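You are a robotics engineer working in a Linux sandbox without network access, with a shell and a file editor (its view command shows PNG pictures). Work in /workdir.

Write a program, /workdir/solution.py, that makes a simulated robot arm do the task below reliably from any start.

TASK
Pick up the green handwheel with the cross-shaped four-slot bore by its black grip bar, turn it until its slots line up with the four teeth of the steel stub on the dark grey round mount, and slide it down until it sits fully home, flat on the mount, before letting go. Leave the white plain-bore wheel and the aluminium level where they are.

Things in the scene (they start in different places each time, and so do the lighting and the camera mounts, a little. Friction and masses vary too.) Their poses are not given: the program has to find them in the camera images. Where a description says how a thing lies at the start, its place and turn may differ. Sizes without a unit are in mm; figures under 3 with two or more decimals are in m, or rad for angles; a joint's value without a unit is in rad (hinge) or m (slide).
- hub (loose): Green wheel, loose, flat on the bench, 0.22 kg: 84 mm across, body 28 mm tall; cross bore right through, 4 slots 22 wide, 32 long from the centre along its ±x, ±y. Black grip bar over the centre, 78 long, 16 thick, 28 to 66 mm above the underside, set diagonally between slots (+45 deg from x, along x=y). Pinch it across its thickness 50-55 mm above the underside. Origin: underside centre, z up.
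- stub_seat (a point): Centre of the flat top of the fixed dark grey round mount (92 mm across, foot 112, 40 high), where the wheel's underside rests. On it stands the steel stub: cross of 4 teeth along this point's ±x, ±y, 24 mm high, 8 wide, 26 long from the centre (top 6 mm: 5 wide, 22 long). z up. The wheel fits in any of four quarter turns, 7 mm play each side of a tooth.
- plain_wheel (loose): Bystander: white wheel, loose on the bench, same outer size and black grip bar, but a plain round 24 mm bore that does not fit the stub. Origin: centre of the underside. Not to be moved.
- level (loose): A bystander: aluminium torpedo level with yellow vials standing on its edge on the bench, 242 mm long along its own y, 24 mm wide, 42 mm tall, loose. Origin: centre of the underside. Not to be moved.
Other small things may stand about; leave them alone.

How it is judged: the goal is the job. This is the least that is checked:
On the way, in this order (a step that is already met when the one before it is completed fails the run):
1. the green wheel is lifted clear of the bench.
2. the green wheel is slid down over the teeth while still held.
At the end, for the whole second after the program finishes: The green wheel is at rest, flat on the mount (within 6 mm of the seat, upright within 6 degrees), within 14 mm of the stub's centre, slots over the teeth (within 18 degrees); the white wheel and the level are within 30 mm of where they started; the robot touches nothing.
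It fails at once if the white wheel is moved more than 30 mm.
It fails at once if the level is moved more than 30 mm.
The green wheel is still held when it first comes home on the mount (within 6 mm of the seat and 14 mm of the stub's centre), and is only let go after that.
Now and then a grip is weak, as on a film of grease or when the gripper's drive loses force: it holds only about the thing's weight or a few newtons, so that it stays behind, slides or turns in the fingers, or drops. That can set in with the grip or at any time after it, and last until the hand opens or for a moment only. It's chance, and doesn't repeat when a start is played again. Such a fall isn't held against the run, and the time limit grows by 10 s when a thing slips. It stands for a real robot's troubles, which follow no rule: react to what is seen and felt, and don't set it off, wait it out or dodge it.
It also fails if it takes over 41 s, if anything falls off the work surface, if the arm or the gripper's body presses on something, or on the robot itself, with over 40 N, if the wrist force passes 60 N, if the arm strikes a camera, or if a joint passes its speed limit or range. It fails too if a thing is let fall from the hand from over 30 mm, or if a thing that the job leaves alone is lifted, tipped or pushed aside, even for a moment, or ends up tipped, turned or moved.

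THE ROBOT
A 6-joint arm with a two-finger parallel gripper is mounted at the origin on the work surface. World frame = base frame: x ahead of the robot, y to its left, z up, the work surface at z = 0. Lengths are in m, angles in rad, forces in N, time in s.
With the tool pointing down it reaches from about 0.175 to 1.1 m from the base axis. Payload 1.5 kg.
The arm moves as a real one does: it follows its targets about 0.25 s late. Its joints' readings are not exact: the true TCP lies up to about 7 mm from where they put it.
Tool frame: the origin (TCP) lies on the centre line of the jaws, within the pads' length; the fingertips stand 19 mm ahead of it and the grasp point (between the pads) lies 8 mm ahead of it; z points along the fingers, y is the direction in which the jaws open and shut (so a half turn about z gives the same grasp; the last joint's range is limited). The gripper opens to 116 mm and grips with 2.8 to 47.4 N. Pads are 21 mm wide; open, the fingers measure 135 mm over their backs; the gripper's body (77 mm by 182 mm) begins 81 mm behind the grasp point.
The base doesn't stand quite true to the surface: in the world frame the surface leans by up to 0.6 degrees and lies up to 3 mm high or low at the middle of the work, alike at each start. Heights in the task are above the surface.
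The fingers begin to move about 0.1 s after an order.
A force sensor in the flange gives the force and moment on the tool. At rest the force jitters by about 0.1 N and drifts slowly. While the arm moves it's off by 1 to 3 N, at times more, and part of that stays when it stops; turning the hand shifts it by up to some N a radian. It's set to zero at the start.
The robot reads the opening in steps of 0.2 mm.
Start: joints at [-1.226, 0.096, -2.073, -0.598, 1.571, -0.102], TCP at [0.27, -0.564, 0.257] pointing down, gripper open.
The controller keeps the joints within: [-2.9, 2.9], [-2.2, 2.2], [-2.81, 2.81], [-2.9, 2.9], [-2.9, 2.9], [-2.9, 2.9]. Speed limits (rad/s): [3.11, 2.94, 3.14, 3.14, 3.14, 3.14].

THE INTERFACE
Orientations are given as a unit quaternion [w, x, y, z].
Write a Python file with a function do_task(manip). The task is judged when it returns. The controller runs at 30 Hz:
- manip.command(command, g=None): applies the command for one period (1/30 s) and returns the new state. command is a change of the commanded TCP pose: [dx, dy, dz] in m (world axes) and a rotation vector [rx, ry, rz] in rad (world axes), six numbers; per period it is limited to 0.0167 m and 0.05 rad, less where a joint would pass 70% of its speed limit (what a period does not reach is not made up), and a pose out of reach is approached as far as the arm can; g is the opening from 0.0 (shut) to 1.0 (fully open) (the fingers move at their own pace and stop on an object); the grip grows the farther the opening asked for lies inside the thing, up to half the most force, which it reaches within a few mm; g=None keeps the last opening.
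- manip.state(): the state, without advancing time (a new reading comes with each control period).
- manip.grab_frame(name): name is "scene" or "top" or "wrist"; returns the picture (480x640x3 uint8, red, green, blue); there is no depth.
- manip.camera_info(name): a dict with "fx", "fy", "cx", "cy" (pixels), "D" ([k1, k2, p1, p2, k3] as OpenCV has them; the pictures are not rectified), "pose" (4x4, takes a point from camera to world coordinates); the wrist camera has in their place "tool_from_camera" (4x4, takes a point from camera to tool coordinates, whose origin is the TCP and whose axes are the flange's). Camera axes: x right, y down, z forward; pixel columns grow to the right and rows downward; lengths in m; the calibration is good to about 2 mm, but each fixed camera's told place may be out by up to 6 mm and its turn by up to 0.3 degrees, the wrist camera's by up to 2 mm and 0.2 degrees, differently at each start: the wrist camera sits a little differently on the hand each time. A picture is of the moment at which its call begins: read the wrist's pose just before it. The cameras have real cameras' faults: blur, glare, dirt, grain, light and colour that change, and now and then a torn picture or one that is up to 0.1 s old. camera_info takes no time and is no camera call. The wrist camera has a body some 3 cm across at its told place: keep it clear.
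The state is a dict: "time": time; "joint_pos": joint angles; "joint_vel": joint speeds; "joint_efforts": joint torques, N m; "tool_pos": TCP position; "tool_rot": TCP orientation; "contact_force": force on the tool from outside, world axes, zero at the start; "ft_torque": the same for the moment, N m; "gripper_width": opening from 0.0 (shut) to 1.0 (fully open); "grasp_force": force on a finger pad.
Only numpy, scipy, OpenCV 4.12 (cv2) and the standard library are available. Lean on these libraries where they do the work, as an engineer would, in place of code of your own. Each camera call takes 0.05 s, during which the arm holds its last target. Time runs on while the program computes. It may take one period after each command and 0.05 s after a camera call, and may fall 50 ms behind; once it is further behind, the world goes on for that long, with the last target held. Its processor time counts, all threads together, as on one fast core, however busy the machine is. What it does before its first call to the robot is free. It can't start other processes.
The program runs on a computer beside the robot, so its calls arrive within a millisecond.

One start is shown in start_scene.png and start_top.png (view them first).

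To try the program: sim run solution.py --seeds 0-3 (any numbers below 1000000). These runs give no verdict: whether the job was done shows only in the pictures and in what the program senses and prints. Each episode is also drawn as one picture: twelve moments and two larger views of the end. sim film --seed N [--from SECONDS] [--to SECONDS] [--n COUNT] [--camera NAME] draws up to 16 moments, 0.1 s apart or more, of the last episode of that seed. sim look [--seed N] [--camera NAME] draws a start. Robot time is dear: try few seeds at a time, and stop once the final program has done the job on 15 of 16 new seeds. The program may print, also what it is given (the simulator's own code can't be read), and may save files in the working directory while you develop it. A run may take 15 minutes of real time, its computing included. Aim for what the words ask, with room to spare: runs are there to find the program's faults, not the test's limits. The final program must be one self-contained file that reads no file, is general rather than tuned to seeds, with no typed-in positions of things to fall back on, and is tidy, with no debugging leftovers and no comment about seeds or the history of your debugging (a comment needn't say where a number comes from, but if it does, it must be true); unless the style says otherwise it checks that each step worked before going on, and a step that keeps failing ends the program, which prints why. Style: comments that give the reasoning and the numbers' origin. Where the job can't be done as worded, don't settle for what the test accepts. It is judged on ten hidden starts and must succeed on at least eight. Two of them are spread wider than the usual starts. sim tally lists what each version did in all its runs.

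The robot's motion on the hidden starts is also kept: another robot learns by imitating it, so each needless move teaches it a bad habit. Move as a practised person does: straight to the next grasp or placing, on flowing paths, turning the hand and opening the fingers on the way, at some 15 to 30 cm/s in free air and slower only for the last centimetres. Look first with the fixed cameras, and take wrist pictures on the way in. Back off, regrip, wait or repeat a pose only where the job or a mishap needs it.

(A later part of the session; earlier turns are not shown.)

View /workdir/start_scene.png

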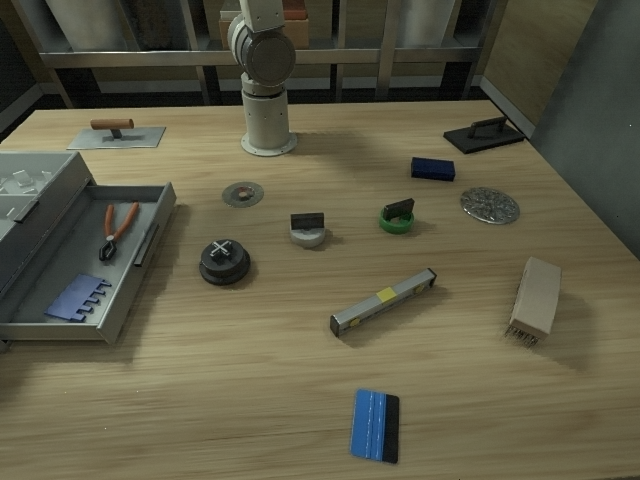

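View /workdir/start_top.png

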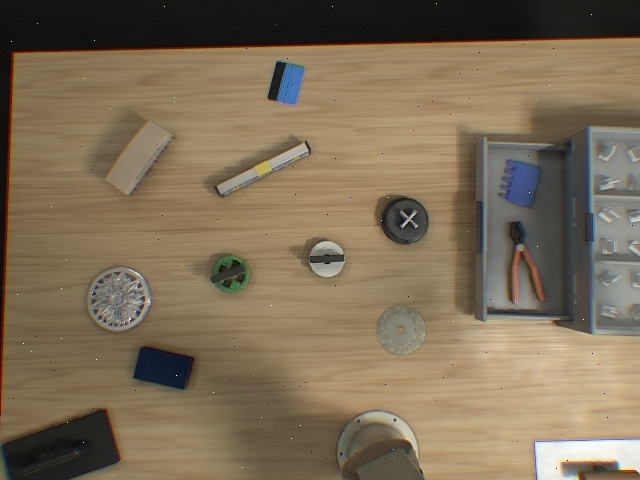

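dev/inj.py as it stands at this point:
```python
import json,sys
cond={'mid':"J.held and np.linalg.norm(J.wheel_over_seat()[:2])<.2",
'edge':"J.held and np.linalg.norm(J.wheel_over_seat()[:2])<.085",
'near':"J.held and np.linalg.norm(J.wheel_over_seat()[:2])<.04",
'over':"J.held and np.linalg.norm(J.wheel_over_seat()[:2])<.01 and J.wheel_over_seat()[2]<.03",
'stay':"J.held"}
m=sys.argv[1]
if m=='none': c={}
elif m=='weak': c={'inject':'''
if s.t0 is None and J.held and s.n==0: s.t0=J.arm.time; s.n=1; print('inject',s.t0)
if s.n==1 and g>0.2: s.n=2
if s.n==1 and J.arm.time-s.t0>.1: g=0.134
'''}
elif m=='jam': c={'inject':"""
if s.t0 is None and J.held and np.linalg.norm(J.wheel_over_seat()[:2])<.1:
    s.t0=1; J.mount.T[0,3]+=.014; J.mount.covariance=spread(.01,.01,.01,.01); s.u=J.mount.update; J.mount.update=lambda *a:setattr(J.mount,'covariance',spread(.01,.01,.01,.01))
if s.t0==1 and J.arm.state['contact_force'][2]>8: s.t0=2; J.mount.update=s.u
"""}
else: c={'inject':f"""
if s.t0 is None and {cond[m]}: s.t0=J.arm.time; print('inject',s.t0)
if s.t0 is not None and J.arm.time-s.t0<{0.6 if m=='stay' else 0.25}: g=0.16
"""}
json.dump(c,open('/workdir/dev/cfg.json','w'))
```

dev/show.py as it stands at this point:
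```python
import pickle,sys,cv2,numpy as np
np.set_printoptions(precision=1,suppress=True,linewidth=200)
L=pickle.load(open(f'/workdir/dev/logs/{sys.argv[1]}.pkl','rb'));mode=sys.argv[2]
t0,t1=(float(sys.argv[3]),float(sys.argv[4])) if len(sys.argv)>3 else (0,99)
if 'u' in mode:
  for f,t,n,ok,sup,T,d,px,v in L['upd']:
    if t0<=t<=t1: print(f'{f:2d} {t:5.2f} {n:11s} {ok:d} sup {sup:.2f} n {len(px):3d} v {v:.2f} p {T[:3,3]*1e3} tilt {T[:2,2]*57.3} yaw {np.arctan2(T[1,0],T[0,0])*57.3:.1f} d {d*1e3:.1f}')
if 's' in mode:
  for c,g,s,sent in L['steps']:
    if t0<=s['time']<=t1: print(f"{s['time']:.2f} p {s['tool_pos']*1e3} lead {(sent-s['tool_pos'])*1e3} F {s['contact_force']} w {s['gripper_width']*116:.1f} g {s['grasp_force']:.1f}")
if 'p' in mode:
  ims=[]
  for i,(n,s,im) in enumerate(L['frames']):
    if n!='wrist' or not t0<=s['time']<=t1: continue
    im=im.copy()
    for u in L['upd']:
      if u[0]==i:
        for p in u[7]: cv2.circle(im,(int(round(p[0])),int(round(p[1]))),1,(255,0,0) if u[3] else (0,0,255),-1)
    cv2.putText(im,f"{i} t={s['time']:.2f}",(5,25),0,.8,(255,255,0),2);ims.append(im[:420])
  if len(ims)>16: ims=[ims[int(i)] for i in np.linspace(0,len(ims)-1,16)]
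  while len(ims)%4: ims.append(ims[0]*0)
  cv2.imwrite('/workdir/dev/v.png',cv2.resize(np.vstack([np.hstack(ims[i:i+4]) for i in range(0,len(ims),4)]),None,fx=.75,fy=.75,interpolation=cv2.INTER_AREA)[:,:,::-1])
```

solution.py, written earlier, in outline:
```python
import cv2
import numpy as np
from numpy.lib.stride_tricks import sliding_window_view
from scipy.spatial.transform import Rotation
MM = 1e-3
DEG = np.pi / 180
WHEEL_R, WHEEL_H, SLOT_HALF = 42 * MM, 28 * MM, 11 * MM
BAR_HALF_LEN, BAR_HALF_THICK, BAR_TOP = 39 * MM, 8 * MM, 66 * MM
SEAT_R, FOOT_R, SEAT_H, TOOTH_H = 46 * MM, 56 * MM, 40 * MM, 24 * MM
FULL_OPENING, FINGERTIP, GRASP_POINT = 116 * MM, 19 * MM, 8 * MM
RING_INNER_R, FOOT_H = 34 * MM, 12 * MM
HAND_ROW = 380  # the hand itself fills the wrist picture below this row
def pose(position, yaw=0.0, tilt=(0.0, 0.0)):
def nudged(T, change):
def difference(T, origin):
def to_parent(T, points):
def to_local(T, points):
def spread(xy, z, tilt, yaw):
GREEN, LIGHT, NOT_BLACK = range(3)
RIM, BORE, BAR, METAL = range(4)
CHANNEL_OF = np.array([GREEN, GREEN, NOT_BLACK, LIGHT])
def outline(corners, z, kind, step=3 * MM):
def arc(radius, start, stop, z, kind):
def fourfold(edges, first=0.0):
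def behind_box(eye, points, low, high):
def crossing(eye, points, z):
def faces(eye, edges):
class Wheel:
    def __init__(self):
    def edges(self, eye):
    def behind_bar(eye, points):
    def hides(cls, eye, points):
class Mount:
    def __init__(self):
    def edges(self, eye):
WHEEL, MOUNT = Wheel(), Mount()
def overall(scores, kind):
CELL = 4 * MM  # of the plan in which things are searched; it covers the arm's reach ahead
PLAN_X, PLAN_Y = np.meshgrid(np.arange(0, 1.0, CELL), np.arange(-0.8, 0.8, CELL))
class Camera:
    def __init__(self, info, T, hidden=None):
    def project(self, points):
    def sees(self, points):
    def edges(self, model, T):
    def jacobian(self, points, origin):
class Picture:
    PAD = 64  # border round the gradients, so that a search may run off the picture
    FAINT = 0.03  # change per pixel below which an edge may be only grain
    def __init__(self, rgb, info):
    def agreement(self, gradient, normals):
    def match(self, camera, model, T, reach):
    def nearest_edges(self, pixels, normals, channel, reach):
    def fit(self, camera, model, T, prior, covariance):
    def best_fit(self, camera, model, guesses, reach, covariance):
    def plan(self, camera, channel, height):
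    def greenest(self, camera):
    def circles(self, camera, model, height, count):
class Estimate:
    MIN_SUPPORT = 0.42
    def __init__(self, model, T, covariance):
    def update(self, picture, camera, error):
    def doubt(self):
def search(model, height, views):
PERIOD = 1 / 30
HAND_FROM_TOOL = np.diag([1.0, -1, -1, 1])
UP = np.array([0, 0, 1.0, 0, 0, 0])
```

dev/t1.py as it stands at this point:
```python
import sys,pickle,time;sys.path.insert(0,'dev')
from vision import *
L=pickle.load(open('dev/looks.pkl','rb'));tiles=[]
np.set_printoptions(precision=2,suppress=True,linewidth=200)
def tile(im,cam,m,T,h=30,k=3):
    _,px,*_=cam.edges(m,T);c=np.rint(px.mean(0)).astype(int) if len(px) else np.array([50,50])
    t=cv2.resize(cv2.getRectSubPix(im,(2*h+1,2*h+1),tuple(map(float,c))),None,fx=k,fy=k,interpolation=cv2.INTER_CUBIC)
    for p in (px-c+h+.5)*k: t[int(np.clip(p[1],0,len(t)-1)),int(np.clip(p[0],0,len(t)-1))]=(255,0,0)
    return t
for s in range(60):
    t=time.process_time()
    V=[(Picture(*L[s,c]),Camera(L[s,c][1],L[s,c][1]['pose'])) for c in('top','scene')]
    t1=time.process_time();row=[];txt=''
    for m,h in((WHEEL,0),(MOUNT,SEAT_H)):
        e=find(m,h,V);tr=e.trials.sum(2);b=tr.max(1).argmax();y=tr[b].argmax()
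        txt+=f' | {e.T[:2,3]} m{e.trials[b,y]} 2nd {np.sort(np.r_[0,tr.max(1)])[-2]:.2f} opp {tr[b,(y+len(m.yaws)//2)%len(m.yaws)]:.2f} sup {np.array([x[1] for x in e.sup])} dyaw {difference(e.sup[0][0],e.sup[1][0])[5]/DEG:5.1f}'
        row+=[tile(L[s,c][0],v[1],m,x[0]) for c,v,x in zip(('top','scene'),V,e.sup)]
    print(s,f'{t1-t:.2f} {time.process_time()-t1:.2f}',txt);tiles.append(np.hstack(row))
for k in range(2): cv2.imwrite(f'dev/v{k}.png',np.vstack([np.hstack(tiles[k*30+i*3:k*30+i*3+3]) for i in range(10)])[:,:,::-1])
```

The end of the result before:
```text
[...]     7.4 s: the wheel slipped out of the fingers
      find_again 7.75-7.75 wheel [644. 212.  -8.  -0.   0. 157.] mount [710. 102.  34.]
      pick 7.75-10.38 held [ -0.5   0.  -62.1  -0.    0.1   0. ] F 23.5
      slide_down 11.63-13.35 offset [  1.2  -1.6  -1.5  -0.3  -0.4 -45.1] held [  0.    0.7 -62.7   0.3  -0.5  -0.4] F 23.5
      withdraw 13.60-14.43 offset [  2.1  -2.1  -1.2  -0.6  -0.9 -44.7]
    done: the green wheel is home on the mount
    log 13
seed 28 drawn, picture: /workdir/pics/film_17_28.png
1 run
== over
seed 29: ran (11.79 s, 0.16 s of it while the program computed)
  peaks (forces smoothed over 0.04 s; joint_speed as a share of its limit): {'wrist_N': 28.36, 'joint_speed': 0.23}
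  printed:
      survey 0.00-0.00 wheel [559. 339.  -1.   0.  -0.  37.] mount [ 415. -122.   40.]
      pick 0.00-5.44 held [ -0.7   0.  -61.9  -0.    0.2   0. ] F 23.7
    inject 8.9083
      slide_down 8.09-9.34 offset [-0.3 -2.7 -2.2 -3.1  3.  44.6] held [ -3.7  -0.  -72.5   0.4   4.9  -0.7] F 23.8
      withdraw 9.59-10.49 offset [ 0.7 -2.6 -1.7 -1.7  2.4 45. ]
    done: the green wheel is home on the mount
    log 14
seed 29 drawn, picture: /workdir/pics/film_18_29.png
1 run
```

```bash
cd /workdir; sed -i 's/g=0.134/g=0.1367/' dev/inj.py; python3 dev/inj.py weak; sim run dev/run.py --seeds 30; python3 dev/show.py 15 s 5 8 | awk 'NR%3==0'; sed -n '/^# -* motion/,$p' solution.py
```

View /workdir/pics/film_18_29.png

```text
seed 30: ran (14.32 s, 0.45 s of it while the program computed)
  peaks (forces smoothed over 0.04 s; joint_speed as a share of its limit): {'wrist_N': 17.35, 'joint_speed': 0.22}
  printed:
      survey 0.00-0.00 wheel [629. 276.  -1.  -0.  -0. 174.] mount [ 459. -152.   39.]
      pick 0.00-5.37 held [ -1.1   0.  -62.4  -0.    0.3   0. ] F 23.7
    inject 5.3667
    6.5 s: the grip went weak
      find_again 6.73-6.73 wheel [627. 270.  -9.  -0.   1. 174.] mount [ 460. -150.   33.]
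      pick 6.73-7.57 held [  0.8   0.  -62.7  -0.    0.2   0. ] F 23.7
      slide_down 10.32-11.90 offset [  0.5  -1.8   1.2  -0.4  -0.3 -44.9] held [  1.4  -0.5 -62.   -0.1  -0.2  -0.1] F 23.7
      withdraw 12.15-13.02 offset [  0.7  -2.1   1.1  -0.1   0.1 -44.9]
    done: the green wheel is home on the mount
    log 15
seed 30 drawn, picture: /workdir/pics/film_19_30.png
1 run
5.07 p [628.6 269.1  56.7] lead [-0.1  1.  -3.3] F [-0.9 -2.  -0. ] w 48.4 g 0.0
5.17 p [629.  269.2  55.8] lead [-0.5  0.9 -2.5] F [-1.2 -2.  -0.1] w 37.8 g 0.0
5.27 p [629.1 269.2  55.4] lead [-0.6  0.9 -2. ] F [-1.2 -2.3  0.1] w 25.1 g 0.0
5.37 p [629.2 269.4  55.2] lead [-0.7  0.7 -1.8] F [-1.4 -3.2  2.6] w 16.0 g 23.7
5.52 p [629.2 269.5  55.1] lead [-0.8  0.7  1.8] F [-2.  -3.9  4.9] w 16.0 g 23.7
5.62 p [629.3 269.5  55.1] lead [-0.8  0.8 21.7] F [-0.9 -3.9  4. ] w 16.0 g 23.7
5.77 p [628.5 269.7  61.8] lead [-0.   0.7 41.3] F [-1.  -2.3 -4.6] w 16.0 g 5.1
5.87 p [628.7 269.9  76.3] lead [-0.2  0.4  4.3] F [-1.9 -1.9 -3. ] w 16.0 g 5.0
5.97 p [630.8 270.8  89. ] lead [ -2.3  -0.6 -32.1] F [-0.2 -1.7  1.2] w 16.0 g 5.0
6.07 p [630.6 270.8  82.8] lead [ -2.1  -0.8 -29.4] F [-1.2 -2.3 -0.4] w 16.0 g 5.0
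6.17 p [629.4 270.4  69.4] lead [ -0.9  -0.3 -16. ] F [-1.2 -2.3 -3.2] w 16.0 g 5.0
6.27 p [628.1 270.   59.7] lead [ 0.4  0.1 -6.3] F [-1.1 -2.9 -3.5] w 16.0 g 5.0
6.37 p [628.  270.   56.2] lead [ 0.5  0.1 -2.9] F [-1.2 -2.5 -2.7] w 16.0 g 5.0
6.47 p [628.4 270.1  55.5] lead [ 0.2 -0.  -2.1] F [-1.1 -1.9 -2.4] w 16.0 g 5.0
6.57 p [628.5 270.1  55.3] lead [-0.  -0.1  0.1] F [-1.2 -1.9 -2.5] w 16.0 g 5.0
6.67 p [628.6 270.3  55.3] lead [-0.1 -0.2  0.1] F [-1.  -1.8  0.2] w 17.5 g 0.0
7.08 p [628.6 270.3  55.2] lead [-0.1 -0.2  0.1] F [-1.  -1.9 -0.3] w 50.0 g 0.0
7.23 p [628.6 270.2  55.2] lead [-0.3 -0.3 -0. ] F [-1.2 -2.   0. ] w 50.0 g 0.0
7.33 p [628.6 270.3  55.2] lead [-0.8 -0.5 -0.9] F [-1.1 -2.3 -0.1] w 42.0 g 0.0
7.43 p [627.7 270.4  54.6] lead [ 0.1 -0.6 -1.5] F [-0.8 -2.2  0.4] w 29.4 g 0.0
7.53 p [626.9 270.6  54.1] lead [ 0.9 -0.8 -1.9] F [-0.9 -2.1 -0.3] w 16.3 g 0.0
7.68 p [626.9 270.6  54.1] lead [ 0.9 -0.8 -1.3] F [-1.6 -1.2  1.6] w 16.0 g 23.7
7.78 p [627.1 270.2  54.1] lead [ 0.7 -0.4 11.8] F [-1.1 -0.7  1.8] w 16.0 g 23.7
7.93 p [625.8 268.9  57.8] lead [ 2.   0.9 33. ] F [-1.6 -1.7 -3.2] w 16.0 g 23.7
# ---------------------------------------------------------------- motion
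# The hand frame is the tool frame turned half about x, so that its z points up like the
# wheel's. The hand's coordinates are (x, y, z, tilt about x, tilt about y, yaw).

PERIOD = 1 / 30
HAND_FROM_TOOL = np.diag([1.0, -1, -1, 1])
UP = np.array([0, 0, 1.0, 0, 0, 0])
CRUISE, TURN_RATE = 0.26, 0.8  # m/s and rad/s; together they keep the joints below 70 % speed


def coordinates(T, near_yaw):
    """The coordinates of a pose, with the yaw taken within a half turn of near_yaw."""
    axis = np.array([-T[1, 2], T[0, 2]])
    tilt = axis * np.arctan2(np.linalg.norm(axis), T[2, 2]) / max(np.linalg.norm(axis), 1e-9)
    upright = nudged(T, np.r_[0, 0, 0, -tilt, 0])
    turn = np.arctan2(upright[1, 0], upright[0, 0]) - near_yaw
    return np.r_[T[:3, 3], tilt, near_yaw + (turn + np.pi) % (2 * np.pi) - np.pi]


class Stroke:
    """One movement of the hand: speed up smoothly, run at a steady speed, slow down."""

    def __init__(self, change, speed, ramp):
        self.change, self.ramp = change, ramp
        self.run = max(np.linalg.norm(change[:3]) / speed,
                       np.linalg.norm(change[3:]) / TURN_RATE, ramp)
        self.duration = self.run + ramp
        self.start = None

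    def rest(self, clock):
        """The part of the change that is still to come."""
        def ramped(t):  # the integral of a speed that rises from 0 to 1 as a half cosine
            rise = np.clip(t, 0, self.ramp)
            return (rise - self.ramp / np.pi * np.sin(np.pi * rise / self.ramp)) / 2 + max(t - self.ramp, 0)
        t = clock - self.start
        return self.change * (1 - (ramped(t) - ramped(t - self.run)) / self.run)


class Arm:
    """Moves the hand by a sum of strokes: overlapping ones round the corners of the path,
    and a correction from the camera is one more small stroke on top."""

    def __init__(self, manip):
        self.manip = manip
        self.state = manip.state()
        self.hand = self.read_hand()
        self.velocity = np.zeros(6)
        self.sent = self.hand
        self.goal = coordinates(self.hand, 0.0)
        self.strokes, self.opening = [], FULL_OPENING
        self.clock = self.backlog = 0.0

    def read_hand(self):
        T = np.eye(4)
        T[:3, :3] = Rotation.from_quat(self.state["tool_rot"], scalar_first=True).as_matrix()
        T[:3, 3] = self.state["tool_pos"]
        return T @ HAND_FROM_TOOL

    @property
    def time(self):
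        return self.state["time"]

    @property
    def width(self):
        return self.state["gripper_width"] * FULL_OPENING

    @property
    def error(self):
        """What the hand, which follows its targets late, has still to do to reach the goal."""
        return self.goal - coordinates(self.hand, self.goal[5])

    def nearly_sent(self, across, down, turn):
        """Whether the targets are this near the goal. The hand follows the same path later,
        so this is the moment to add the next stroke if the two are to flow together."""
        rest = self.goal - coordinates(self.sent, self.goal[5])
        return (np.linalg.norm(rest[:2]) < across and abs(rest[2]) < down
                and np.linalg.norm(rest[3:]) < turn)

    def add(self, stroke, delay=0.0):
        stroke.start = self.clock + max(delay, 0.0)
        self.strokes.append(stroke)
        self.goal = self.goal + stroke.change
        return stroke

    def steer(self, goal, speed=0.1):
        """Blend a change of goal into the motion under way, unless it is too small to matter."""
        change = goal - self.goal
        if np.linalg.norm(change[:3]) > 0.8 * MM or np.linalg.norm(change[3:]) > 0.5 * DEG:
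            self.add(Stroke(change, speed, 0.15))

    def brake(self):
        """Drop the plan; the arm's lag carries it on smoothly to the last target."""
        self.strokes, self.goal = [], coordinates(self.sent, self.goal[5])

    def halt(self):
        """Stop at this height: the target, which ran ahead, is taken back to the hand."""
        self.brake()
        self.goal[2] = self.hand[2, 3]

    def step(self):
        """Run one control period."""
        # Time lost to pictures is made up gently, so that the pace stays even.
        catch_up = min(self.backlog, 0.3 * PERIOD)
        self.backlog -= catch_up
        self.clock += PERIOD + catch_up
        self.strokes = [s for s in self.strokes if s.start + s.duration > self.clock]
        target = self.goal - sum(s.rest(self.clock) for s in self.strokes)
        change = difference(pose(target[:3], target[5], target[3:5]), self.sent)
        # Keep within the controller's limits per period, so that self.sent stays its target.
        change /= max(1, np.linalg.norm(change[:3]) / 0.016, np.linalg.norm(change[3:]) / 0.048)
        self.sent = nudged(self.sent, change)
        before, then = self.hand, self.time
        self.state = self.manip.command(change, self.opening / FULL_OPENING)
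        self.hand = self.read_hand()
        elapsed = max(self.time - then, PERIOD)
        self.velocity = difference(self.hand, before) / elapsed
        self.backlog = min(self.backlog + elapsed - PERIOD, 0.1) if self.strokes else 0.0

    def run_until(self, done, timeout):
        """Step until done() holds; False if it has not within timeout after the strokes end."""
        deadline = self.time + timeout
        while not done():
            if self.strokes:
                deadline = self.time + timeout
            if self.time > deadline:
                return False
            self.step()
        return True


# ---------------------------------------------------------------- the job

GRIP_HEIGHT = 52.5 * MM  # the middle of the 50-55 mm asked for
HAND_ON_WHEEL = pose((0, 0, GRIP_HEIGHT + GRASP_POINT))
OPENING = 50 * MM  # 17 mm clear of the bar each side, and the fingers stay over the wheel
HOVER = 45 * MM  # above the grasp; the fingertips are then 20 mm above either wheel's bar
CARRY_HEIGHT = 95 * MM  # of the wheel's underside: 29 mm over the white wheel, 31 over the stub
WRIST_RANGE = 2.5  # how far the last joint is planned to turn, of its 2.9
TOUCH = 5.0  # N; above the 1 to 3 N that the force sensor is off in motion
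FIRM = 12.0  # N on a pad: half of the 23.7 N that a sound grip gives when told to shut
HOME = 5 * MM  # nearer the seat than this is home; stuck on the teeth is 18 or 24 mm up
ATTEMPTS = 4


class Failure(Exception):
    """A step cannot be done; the program ends."""


class Mishap(Exception):
    """The wheel is not in the hand, or not where it should be; it has to be found and taken again."""


class Job:
    def __init__(self, manip):
        self.manip, self.arm = manip, Arm(manip)
        self.wrist_info = manip.camera_info("wrist")
        self.hand_from_camera = HAND_FROM_TOOL @ self.wrist_info["tool_from_camera"]
        self.wheel = self.mount = None  # estimates in the world
        self.held = None  # estimate of the wheel in the hand frame, while it is gripped
        self.last_look = -1.0

    # ---- seeing

    def fixed_views(self):
        views = []
        for name in ("top", "scene"):
            info = self.manip.camera_info(name)
            views.append((Picture(self.manip.grab_frame(name), info), Camera(info, info["pose"])))
        return views

    def wrist_camera(self, hand, past_wheel=False):
        """The wrist camera for a hand pose; past_wheel: the held wheel blocks its view too."""
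        eye, half = self.hand_from_camera[:3, 3], self.arm.width / 2

        def hidden(points):
            points = to_local(hand, points)
            covered = np.zeros(len(points), bool)
            # Each finger as two boxes, a slim tip and a thicker root, sized from the pictures.
            for x, thick, z in ((12 * MM, 13 * MM, -FINGERTIP - MM), (16 * MM, 20 * MM, 15 * MM)):
                for y in (half - MM, -half - thick + MM):
                    covered |= behind_box(eye, points, (-x, y, z), (x, y + thick, 0.1))
            if past_wheel:
                covered |= WHEEL.hides(to_local(self.held.T, eye), to_local(self.held.T, points))
            return covered
        return Camera(self.wrist_info, hand @ self.hand_from_camera, hidden)

    def wrist_picture(self):
        self.last_look = self.arm.time
        return Picture(self.manip.grab_frame("wrist"), self.wrist_info)

    def wrist_error(self, thing):
        """The covariance that the hand's pose and motion add to a wrist sighting of a thing."""
        velocity = self.arm.velocity.copy()
        velocity[:3] += np.cross(velocity[3:], thing.T[:3, 3] - self.arm.hand[:3, 3])
        lag = 0.04 * velocity  # the odd picture is up to 0.1 s old, and all are blurred
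        return spread(1, 1.5, 0.3, 0.5) + np.outer(lag, lag)

    def look(self, things, interval=0.25):
        """Take a wrist picture, if one is due and would show something, and refine from it."""
        if self.arm.time - self.last_look < interval:
            return False
        camera = self.wrist_camera(self.arm.hand, past_wheel=self.held is not None)
        things = [t for t in things if camera.edges(t.model, t.T)[4] > (0.2 if self.held else 0.5)]
        if not things and not self.held:
            return False
        picture = self.wrist_picture()
        if self.held:
            self.watch_held(picture)
        for thing in things:
            # The arm's error changes as it moves, so older sightings must fade.
            thing.covariance = thing.covariance + spread(0.4, 0.3, 0, 0.1)
            thing.update(picture, camera, self.wrist_error(thing))
        return True

    def watch_held(self, picture):
        """Follow the wheel in the fingers. The pads leave it free to slide along x and z and
        to swing about y only, and it does so only when the grip is weak."""
        camera = self.wrist_camera(np.eye(4))
        freedom = np.diag(np.square([MM, 0.05 * MM, 1.5 * MM, 0.02 * DEG, 0.7 * DEG, 0.05 * DEG]))
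        self.held.covariance = self.held.covariance + freedom
        usual = self.held.support
        if self.held.update(picture, camera, spread(0.3, 0.5, 0.1, 0.2)) and self.held.support > 0.8 * usual:
            return
        pivot = pose((0, self.held.T[1, 3], -GRASP_POINT))
        guesses = [nudged(pivot, (0, 0, 0, 0, swing, 0)) @ pose((0, 0, -height))
                   for swing in np.arange(-24, 25, 8) * DEG for height in np.arange(44, 78, 8) * MM]
        T, covariance, support = picture.best_fit(camera, WHEEL, guesses, 12 * MM,
                                                  5 ** 2 * freedom + spread(1, 1, 0.5, 1))
        if support > max(1.15 * self.held.support, Estimate.MIN_SUPPORT):
            self.held.T, self.held.covariance, self.held.support = T, covariance, support

    def survey(self):
        """Find the wheel and the mount with the fixed cameras."""
        for _ in range(ATTEMPTS):
            views = self.fixed_views()
            found = []
            for model, height in ((WHEEL, 0.0), (MOUNT, SEAT_H)):
                thing = Estimate(model, search(model, height, views), spread(10, 3, 0.3, 6))
                # A fixed camera's told pose is out by up to 6 mm, and by 0.3 degrees at 1 m.
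                seen = [thing.update(*view, spread(5, 4, 0.2, 2)) for view in views]
                thing.covariance = thing.covariance + spread(4, 4, 0, 0.5)  # the arm's own error
                found.append(thing if any(seen) else None)
            self.wheel, self.mount = found
            if self.wheel and self.mount:
                return
        raise Failure(f"the fixed cameras do not show the {MOUNT.name if self.wheel else WHEEL.name}")

    # ---- planning

    def least_turn(self, T, symmetry):
        """The multiple of symmetry to add to T's yaw so that the hand has the least turning to
        do, with the last joint (the bearing from the base less the yaw) in range."""
        goal = coordinates(T, self.arm.goal[5])
        yaws = goal[5] + symmetry * np.arange(-4, 5)
        yaws = yaws[abs(yaws - np.arctan2(goal[1], goal[0])) < WRIST_RANGE]
        return yaws[np.argmin(abs(yaws - self.arm.goal[5]))] - goal[5]

    def travel(self, goal):
        """Start for the goal in one arc that keeps high: rise first, or sink on the last stretch."""
        change = goal - self.arm.goal
        across = Stroke(change * (1 - UP), CRUISE, 0.5)
        if change[2] > 0:
            rise = self.arm.add(Stroke(change * UP, 0.22, 0.3))
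            self.arm.add(across, rise.duration - 0.3)  # by then the wheel is out of any crowd
        else:
            sink = Stroke(change * UP, 0.17, 0.4)
            self.arm.add(across)
            self.arm.add(sink, across.duration + 0.2 - sink.duration)

    # ---- the steps

    def pick(self):
        """Fly to the wheel, looking on the way in, and close the fingers on its bar."""
        arm = self.arm
        turn = self.least_turn(self.wheel.T, np.pi)

        def above(height):
            return coordinates(self.wheel.T @ pose((0, 0, height), turn) @ HAND_ON_WHEEL, arm.goal[5])

        def ready():
            if self.look([self.wheel, self.mount]):
                arm.steer(above(hover))
            return self.wheel.doubt < 3 * MM and arm.nearly_sent(8 * MM, 20 * MM, 4 * DEG)

        # For a regrip the open fingers may be astride the bar already, and need not rise.
        offset = arm.goal - above(0)
        astride = np.linalg.norm(offset[:2]) < 6 * MM and np.linalg.norm(offset[3:]) < 5 * DEG
        hover = max(offset[2], 0) if astride else HOVER
        arm.opening = OPENING
        if astride:
            arm.steer(above(hover))
        else:
            self.travel(above(hover))
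        if not arm.run_until(ready, 1.5):
            raise Mishap("the wrist camera does not show the wheel where it was expected")

        bumped = self.touch_sense(2 * TOUCH)

        def arrived():
            if bumped():
                arm.halt()
                raise Mishap("the fingers came down on something")
            if arm.error[2] < -15 * MM and self.look([self.wheel]):
                arm.steer(above(0))
            return np.linalg.norm(arm.error[:3]) < 8 * MM  # the fingers take 0.4 s to close

        arm.add(Stroke(above(0) - arm.goal, 0.11, 0.3))
        if not arm.run_until(arrived, 1.0):
            raise Mishap("the hand did not reach the bar")
        arm.opening = 0.0
        if not arm.run_until(lambda: arm.state["grasp_force"] > FIRM and self.bar_in_fingers(), 0.8):
            raise Mishap("the fingers got no firm grip on the bar")
        # The jaws have centred and squared the bar, whatever the camera made of it before.
        x, _, z = to_local(arm.hand, self.wheel.T[:3, 3])
        tilt = coordinates(np.linalg.inv(arm.hand) @ self.wheel.T, 0.0)[3:5]
        self.held = Estimate(WHEEL, pose((x, 0, z), 0.0, (0.0, tilt[1])), spread(1.5, 1.5, 0.5, 0.7))

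    def bar_in_fingers(self):
        return abs(self.arm.width - 2 * BAR_HALF_THICK) < 4 * MM

    def check_grip(self):
        if not self.bar_in_fingers():
            self.arm.brake()
            raise Mishap("the wheel slipped out of the fingers")

    def place(self):
        """Carry the wheel over the stub, turning it on the way, and slide it home."""
        arm = self.arm
        self.mount.covariance = self.mount.covariance + spread(2, 1.5, 0, 0.5)  # a new arm posture
        slots_on_teeth = np.pi / 4
        turn = slots_on_teeth + self.least_turn(self.mount.T @ pose((0, 0, 0), slots_on_teeth), np.pi / 2)

        def above(height):
            wheel = self.mount.T @ pose((0, 0, height), turn)
            return coordinates(wheel @ np.linalg.inv(self.held.T), arm.goal[5])

        lifted_from, grips = arm.goal.copy(), []

        def aligned():
            self.check_grip()
            # A grip that goes weak for more than a moment is renewed if the wheel is still over
            # the spot it came from. Later there is no spot known to be free, so carry on.
            grips.append(arm.state["grasp_force"])
            if max(grips[-3:]) < FIRM and np.linalg.norm(arm.sent[:2, 3] - lifted_from[:2]) < 5 * MM:
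                self.put_back(lifted_from)
                raise Mishap("the grip went weak")
            if self.look([self.mount]):
                arm.steer(above(CARRY_HEIGHT - SEAT_H))
            # The hand is slow enough for a sharper look before the wheel reaches the teeth.
            return self.mount.doubt < 3 * MM and arm.nearly_sent(6 * MM, 5 * MM, 2 * DEG)

        self.travel(above(CARRY_HEIGHT - SEAT_H))
        for _ in range(ATTEMPTS):
            if not arm.run_until(aligned, 1.5):
                # The wheel hides most of the mount now; the 7 mm of play and touch must do.
                print("the mount is not clearly seen; going down by touch")
            if self.slide_down(above):
                return
            print("the wheel stopped short of the seat; lifting it to line up again")
            arm.add(Stroke(above(CARRY_HEIGHT - SEAT_H) - arm.goal, 0.1, 0.25))
            arm.run_until(lambda: abs(arm.error[2]) < 5 * MM, 1.0)
            self.mount.covariance = spread(5, 3, 0.3, 5)
        raise Failure("the wheel does not go down over the teeth")

    def put_back(self, goal):
        arm = self.arm
        arm.halt()
        arm.add(Stroke(goal - arm.goal, 0.08, 0.15))
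        touched = self.touch_sense(TOUCH)
        arm.run_until(lambda: touched() or (not arm.strokes and abs(arm.error[2]) < 2 * MM), 0.6)
        arm.halt()

    def touch_sense(self, threshold):
        """A test, to be made each period, for a sudden push from below. It compares with the
        last 0.7 s, as the sensor's zero drifts and shifts when the hand turns."""
        forces = []

        def touched():
            forces.append(self.arm.state["contact_force"][2])
            return forces[-1] - np.median(forces[-20:]) > threshold
        return touched

    def slide_down(self, above):
        """Lower the wheel until it meets something; True if that is the seat."""
        arm = self.arm
        floor = -10 * MM  # aim past the seat by more than its height can be out
        quick = arm.add(Stroke(above(7 * MM) - arm.goal, 0.06, 0.3))
        arm.add(Stroke(above(floor) - arm.goal, 0.02, 0.3), quick.duration - 0.3)
        touched = self.touch_sense(TOUCH)

        def landed():
            self.check_grip()
            if touched():
                return True
            # No pictures on the last stretch, where they would hold up the reaction to the
            # touch; but if that brings none, the wheel has moved in the fingers: look again.
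            if (self.wheel_over_seat()[2] > 14 * MM or not arm.strokes) and self.look([self.mount]):
                arm.steer(above(floor), 0.04)
            return False

        arm.run_until(landed, 0.6)
        arm.halt()
        arm.step()
        self.look([], interval=0.0)
        self.check_grip()
        return self.is_home(self.wheel_over_seat())

    def wheel_over_seat(self):
        wheel = self.arm.hand @ self.held.T if self.held else self.wheel.T
        return coordinates(np.linalg.inv(self.mount.T) @ wheel, 0.0)

    @staticmethod
    def is_home(offset):
        """A wheel this low, flat and central can only have its slots over the teeth."""
        return (offset[2] < HOME and np.linalg.norm(offset[:2]) < 12 * MM
                and np.linalg.norm(offset[3:5]) < 5 * DEG)

    def let_go(self):
        """Open the fingers until they are clear of the bar."""
        arm = self.arm
        if self.held:
            self.wheel = Estimate(WHEEL, arm.hand @ self.held.T, spread(3, 3, 2, 3))
        self.held, arm.opening = None, OPENING
        if not arm.run_until(lambda: arm.width > 2 * BAR_HALF_THICK + 6 * MM, 1.5):
            raise Failure("the fingers do not open")

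    def withdraw(self):
        """Rise off the wheel, and see on the way that it has stayed home."""
        arm = self.arm
        arm.add(Stroke(60 * MM * UP, 0.17, 0.3))

        def risen():
            if arm.error[2] < 40 * MM:
                self.look([self.wheel])
            return abs(arm.error[2]) < 5 * MM

        arm.run_until(risen, 1.0)
        if not self.is_home(self.wheel_over_seat()):
            raise Mishap("the wheel did not stay flat on the seat")

    def find_again(self):
        """After a mishap the wheel may lie anywhere, even aslant on the mount. Measure its
        whole pose from above; if it is not below the hand, go to where the cameras see green."""
        arm = self.arm
        look_height = 0.17  # of the TCP: the fingertips clear a wheel left on top of the teeth
        for _ in range(ATTEMPTS):
            arm.run_until(lambda: not arm.strokes and np.linalg.norm(arm.error[:3]) < 5 * MM, 1.0)
            picture, camera = self.wrist_picture(), self.wrist_camera(arm.hand)
            T, covariance, support = self.measure_fallen(picture, camera)
            # Tipped further than this, the gripper's body would come down among the other things.
            if support > 0.5 and T[2, 2] > np.cos(35 * DEG):
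                self.wheel = Estimate(WHEEL, T, covariance + spread(3, 3, 1, 2))
                return
            views = [(picture, camera), *self.fixed_views()]
            _, place = max((p.greenest(c) for p, c in views), key=lambda patch: patch[0])
            if np.linalg.norm(np.r_[place, look_height] - arm.goal[:3]) > 20 * MM:
                yaw = arm.goal[5] + self.least_turn(pose((*place, 0), arm.goal[5]), np.pi / 4)
                self.travel(np.r_[place, look_height, 0, 0, yaw])
        raise Failure("the green wheel is not to be found with its bar upwards; it may have toppled")

    @staticmethod
    def measure_fallen(picture, camera):
        """The best fit of the wheel, at any height and tilt, in a wrist picture."""
        heights = (0.0, SEAT_H / 2, SEAT_H, SEAT_H + TOOTH_H)
        places = [picture.circles(camera, WHEEL, height, 1)[0] for height in heights]
        loose = spread(6, 8, 6, 4)
        upright = picture.best_fit(camera, WHEEL, [pose(p, yaw) for p in places for yaw in WHEEL.yaws],
                                   8 * MM, loose)
        if upright[2] > 0.7:
            return upright
        # Tip it about the centre of its green face, which is what has been seen of it. The
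        # bore alone gives the turn only to a quarter.
        yaw = coordinates(upright[0], 0.0)[5]
        tilts = [angle * DEG * np.array([np.cos(a), np.sin(a)])
                 for angle, n in ((10, 6), (20, 12), (30, 16)) for a in np.arange(n) * 2 * np.pi / n]
        guesses = [pose(p + (0, 0, WHEEL_H), yaw + quarter, tilt) @ pose((0, 0, -WHEEL_H))
                   for p in places[1:] for quarter in (0, np.pi / 2) for tilt in tilts]
        return max(upright, picture.best_fit(camera, WHEEL, guesses, 8 * MM, loose), key=lambda f: f[2])

    def run(self):
        self.survey()
        for attempt in range(ATTEMPTS):
            try:
                if attempt:
                    self.let_go()
                    self.find_again()
                self.pick()
                self.place()
                self.let_go()
                self.withdraw()
                return
            except Mishap as mishap:
                print(f"{self.arm.time:.1f} s: {mishap}")
        raise Failure(f"{ATTEMPTS} attempts all went wrong")


def do_task(manip):
    try:
        Job(manip).run()
        print("done: the green wheel is home on the mount")
    except Failure as failure:
        print(f"stopped: {failure}")
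```

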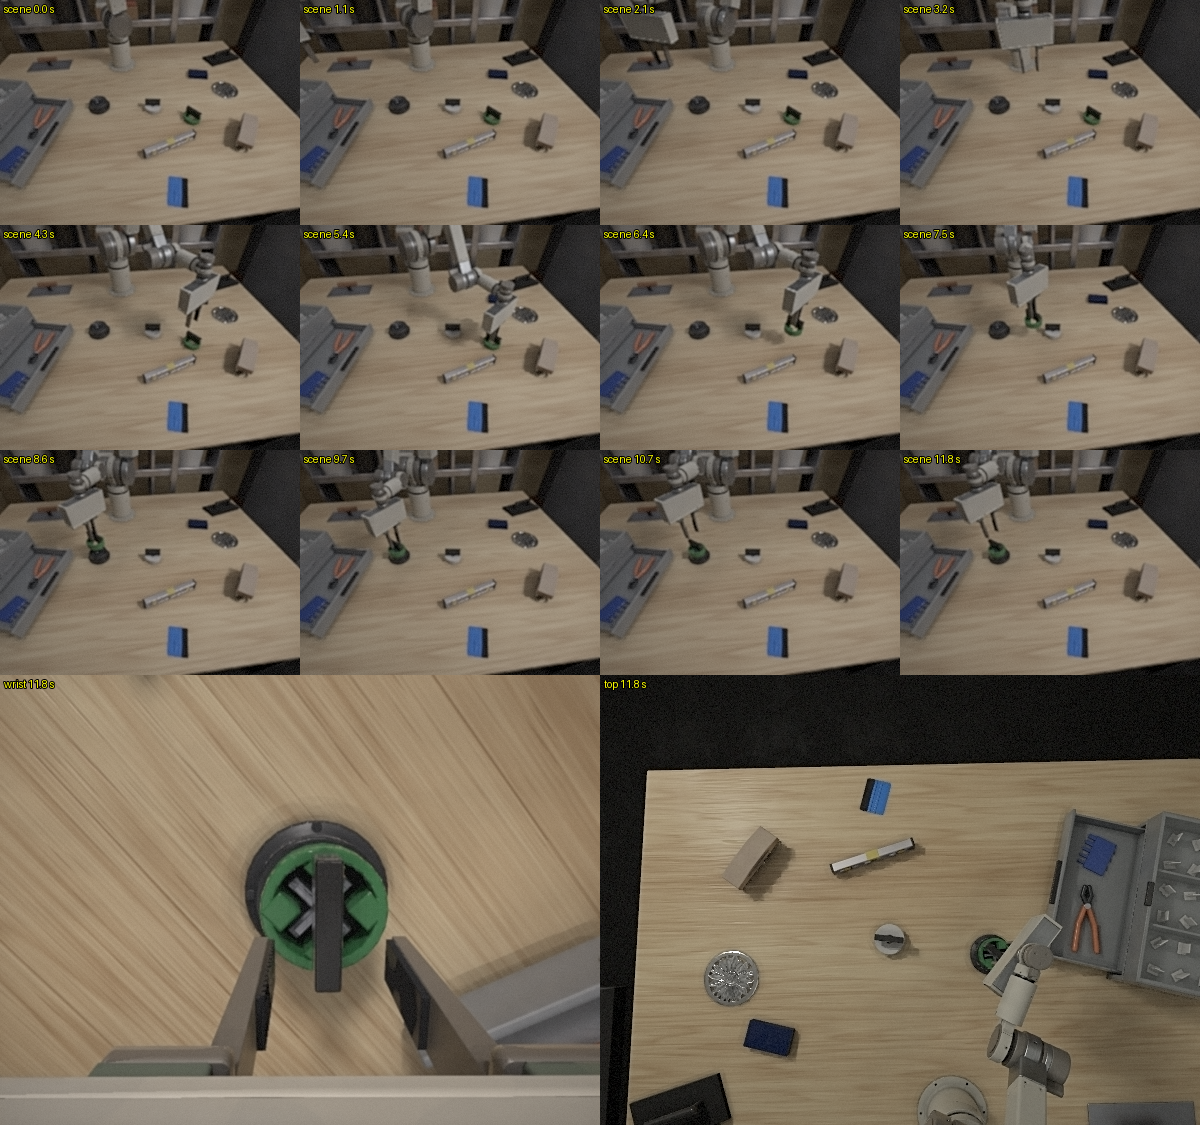

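```bash
cd /workdir; python3 - <<'E'
s=open('solution.py').read()
def rep(a,b):
    global s
    assert s.count(a)==1,(s.count(a),a); s=s.replace(a,b)
rep('''        """Step until done() holds; False if it has not within timeout after the strokes end."""
        deadline = self.time + timeout
        while not done():
            if self.strokes:
                deadline = self.time + timeout
            if self.time > deadline:
''','''        """Step until done() holds; False if it does not by timeout after the present plan's end."""
        deadline = max([s.start + s.duration for s in self.strokes], default=self.clock) + timeout
        while not done():
            if self.clock > deadline:
''')
rep("arm.run_until(landed, 0.6)","arm.run_until(landed, 1.5)")
rep('''                thing.covariance = thing.covariance + spread(4, 4, 0, 0.5)  # the arm's own error
''','''                # From here on the arm's readings are the measure, and they are up to 7 mm out.
                thing.covariance = thing.covariance + spread(6, 5, 0, 0.5)
''')
rep('''    def put_back(self, goal):
''','''    def put_back(self, goal):
        """Lower the wheel to where it was gripped, or until it touches down."""
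''')
rep('''            # The hand is slow enough for a sharper look before the wheel reaches the teeth.
''','''            # 3 mm will do to start down: sharper pictures follow before the teeth are reached.
''')
rep('''            return (rise - self.ramp / np.pi * np.sin(np.pi * rise / self.ramp)) / 2 + max(t - self.ramp, 0)
''','''            rising = (rise - self.ramp / np.pi * np.sin(np.pi * rise / self.ramp)) / 2
            return rising + max(t - self.ramp, 0)
''')
rep('''        if self.held.update(picture, camera, spread(0.3, 0.5, 0.1, 0.2)) and self.held.support > 0.8 * usual:
            return
''','''        followed = self.held.update(picture, camera, spread(0.3, 0.5, 0.1, 0.2))
        if followed and self.held.support > 0.8 * usual:
            return
        # It fits worse than before, so it may have slipped: try all places the pads can hold it.
''')
rep('''        floor = -10 * MM  # aim past the seat by more than its height can be out
''','''        floor = -10 * MM  # aim past the seat by more than its height can be out
        # The arm is stiff (some 10 N per mm), so the last 7 mm go at 2 cm/s.
''')
rep("    def rest(self, clock):","    def rest(self, clock):")
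open('solution.py','w').write(s)
E
python3 - <<'E'
import pickle,sys;sys.path.insert(0,'.')
from solution import *
Lk=pickle.load(open('dev/looks.pkl','rb'))
for s in range(60):
    V=[(Picture(*Lk[s,c]),Camera(Lk[s,c][1],Lk[s,c][1]['pose'])) for c in('top','scene')]
    pl=V[0][0].plan(V[0][1],LIGHT,.02);m=(abs(PLAN_X-.29)<.03)&(abs(PLAN_Y-.148)<.015)
    if np.percentile(pl[m],20)<.72:
        a=search(WHEEL,0,V)[:2,3];b=search(MOUNT,SEAT_H,V)[:2,3];q=np.array([.24,.16])
        print(s,a.round(2),'to blade',np.linalg.norm(a-q).round(2),'carry',min(np.linalg.norm(a+(b-a)*u-q) for u in np.linspace(0,1,50)).round(2))
E
python3 dev/inj.py none; cat solution.py dev/tail.py > dev/run.py; sim run solution.py --seeds 1000-1003
```

```text
0 [0.48 0.48] to blade 0.4 carry 0.31
2 [0.58 0.33] to blade 0.38 carry 0.27
5 [0.54 0.08] to blade 0.31 carry 0.31
6 [0.57 0.06] to blade 0.34 carry 0.33
12 [0.48 0.42] to blade 0.35 carry 0.28
15 [0.58 0.09] to blade 0.34 carry 0.34
21 [0.51 0.24] to blade 0.28 carry 0.28
22 [0.48 0.26] to blade 0.26 carry 0.26
23 [0.61 0.27] to blade 0.38 carry 0.38
24 [0.58 0.4 ] to blade 0.42 carry 0.31
27 [0.5  0.26] to blade 0.28 carry 0.28
30 [0.63 0.28] to blade 0.41 carry 0.32
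31 [0.58 0.23] to blade 0.35 carry 0.35
34 [0.55 0.05] to blade 0.33 carry 0.33
39 [0.59 0.23] to blade 0.35 carry 0.3
40 [0.51 0.14] to blade 0.27 carry 0.27
41 [0.51 0.22] to blade 0.27 carry 0.27
46 [0.5  0.39] to blade 0.35 carry 0.32
47 [0.56 0.36] to blade 0.38 carry 0.3
48 [0.61 0.09] to blade 0.38 carry 0.37
49 [0.52 0.4 ] to blade 0.37 carry 0.32
52 [0.4  0.42] to blade 0.3 carry 0.24
53 [0.53 0.16] to blade 0.29 carry 0.29
55 [0.52 0.18] to blade 0.28 carry 0.28
59 [0.57 0.24] to blade 0.34 carry 0.34
seed 1000: ran (12.4 s, 0.22 s of it while the program computed)
  peaks (forces smoothed over 0.04 s; joint_speed as a share of its limit): {'wrist_N': 16.87, 'joint_speed': 0.24}
  printed:
    done: the green wheel is home on the mount
seed 1001: ran (11.55 s, 0.2 s of it while the program computed)
  peaks (forces smoothed over 0.04 s; joint_speed as a share of its limit): {'wrist_N': 17.43, 'joint_speed': 0.28}
  printed:
    done: the green wheel is home on the mount
seed 1002: ran (9.97 s, 0.19 s of it while the program computed)
  peaks (forces smoothed over 0.04 s; joint_speed as a share of its limit): {'wrist_N': 6.27, 'joint_speed': 0.38}
  printed:
    done: the green wheel is home on the mount
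seed 1003: ran (12.77 s, 0.35 s of it while the program computed)
  peaks (forces smoothed over 0.04 s; joint_speed as a share of its limit): {'wrist_N': 12.38, 'joint_speed': 0.22}
  printed:
    done: the green wheel is home on the mount
seed 1000 drawn, picture: /workdir/pics/film_23_1000.png
seed 1001 drawn, picture: /workdir/pics/film_23_1001.png
seed 1002 drawn, picture: /workdir/pics/film_23_1002.png
seed 1003 drawn, picture: /workdir/pics/film_23_1003.png
4 run
```

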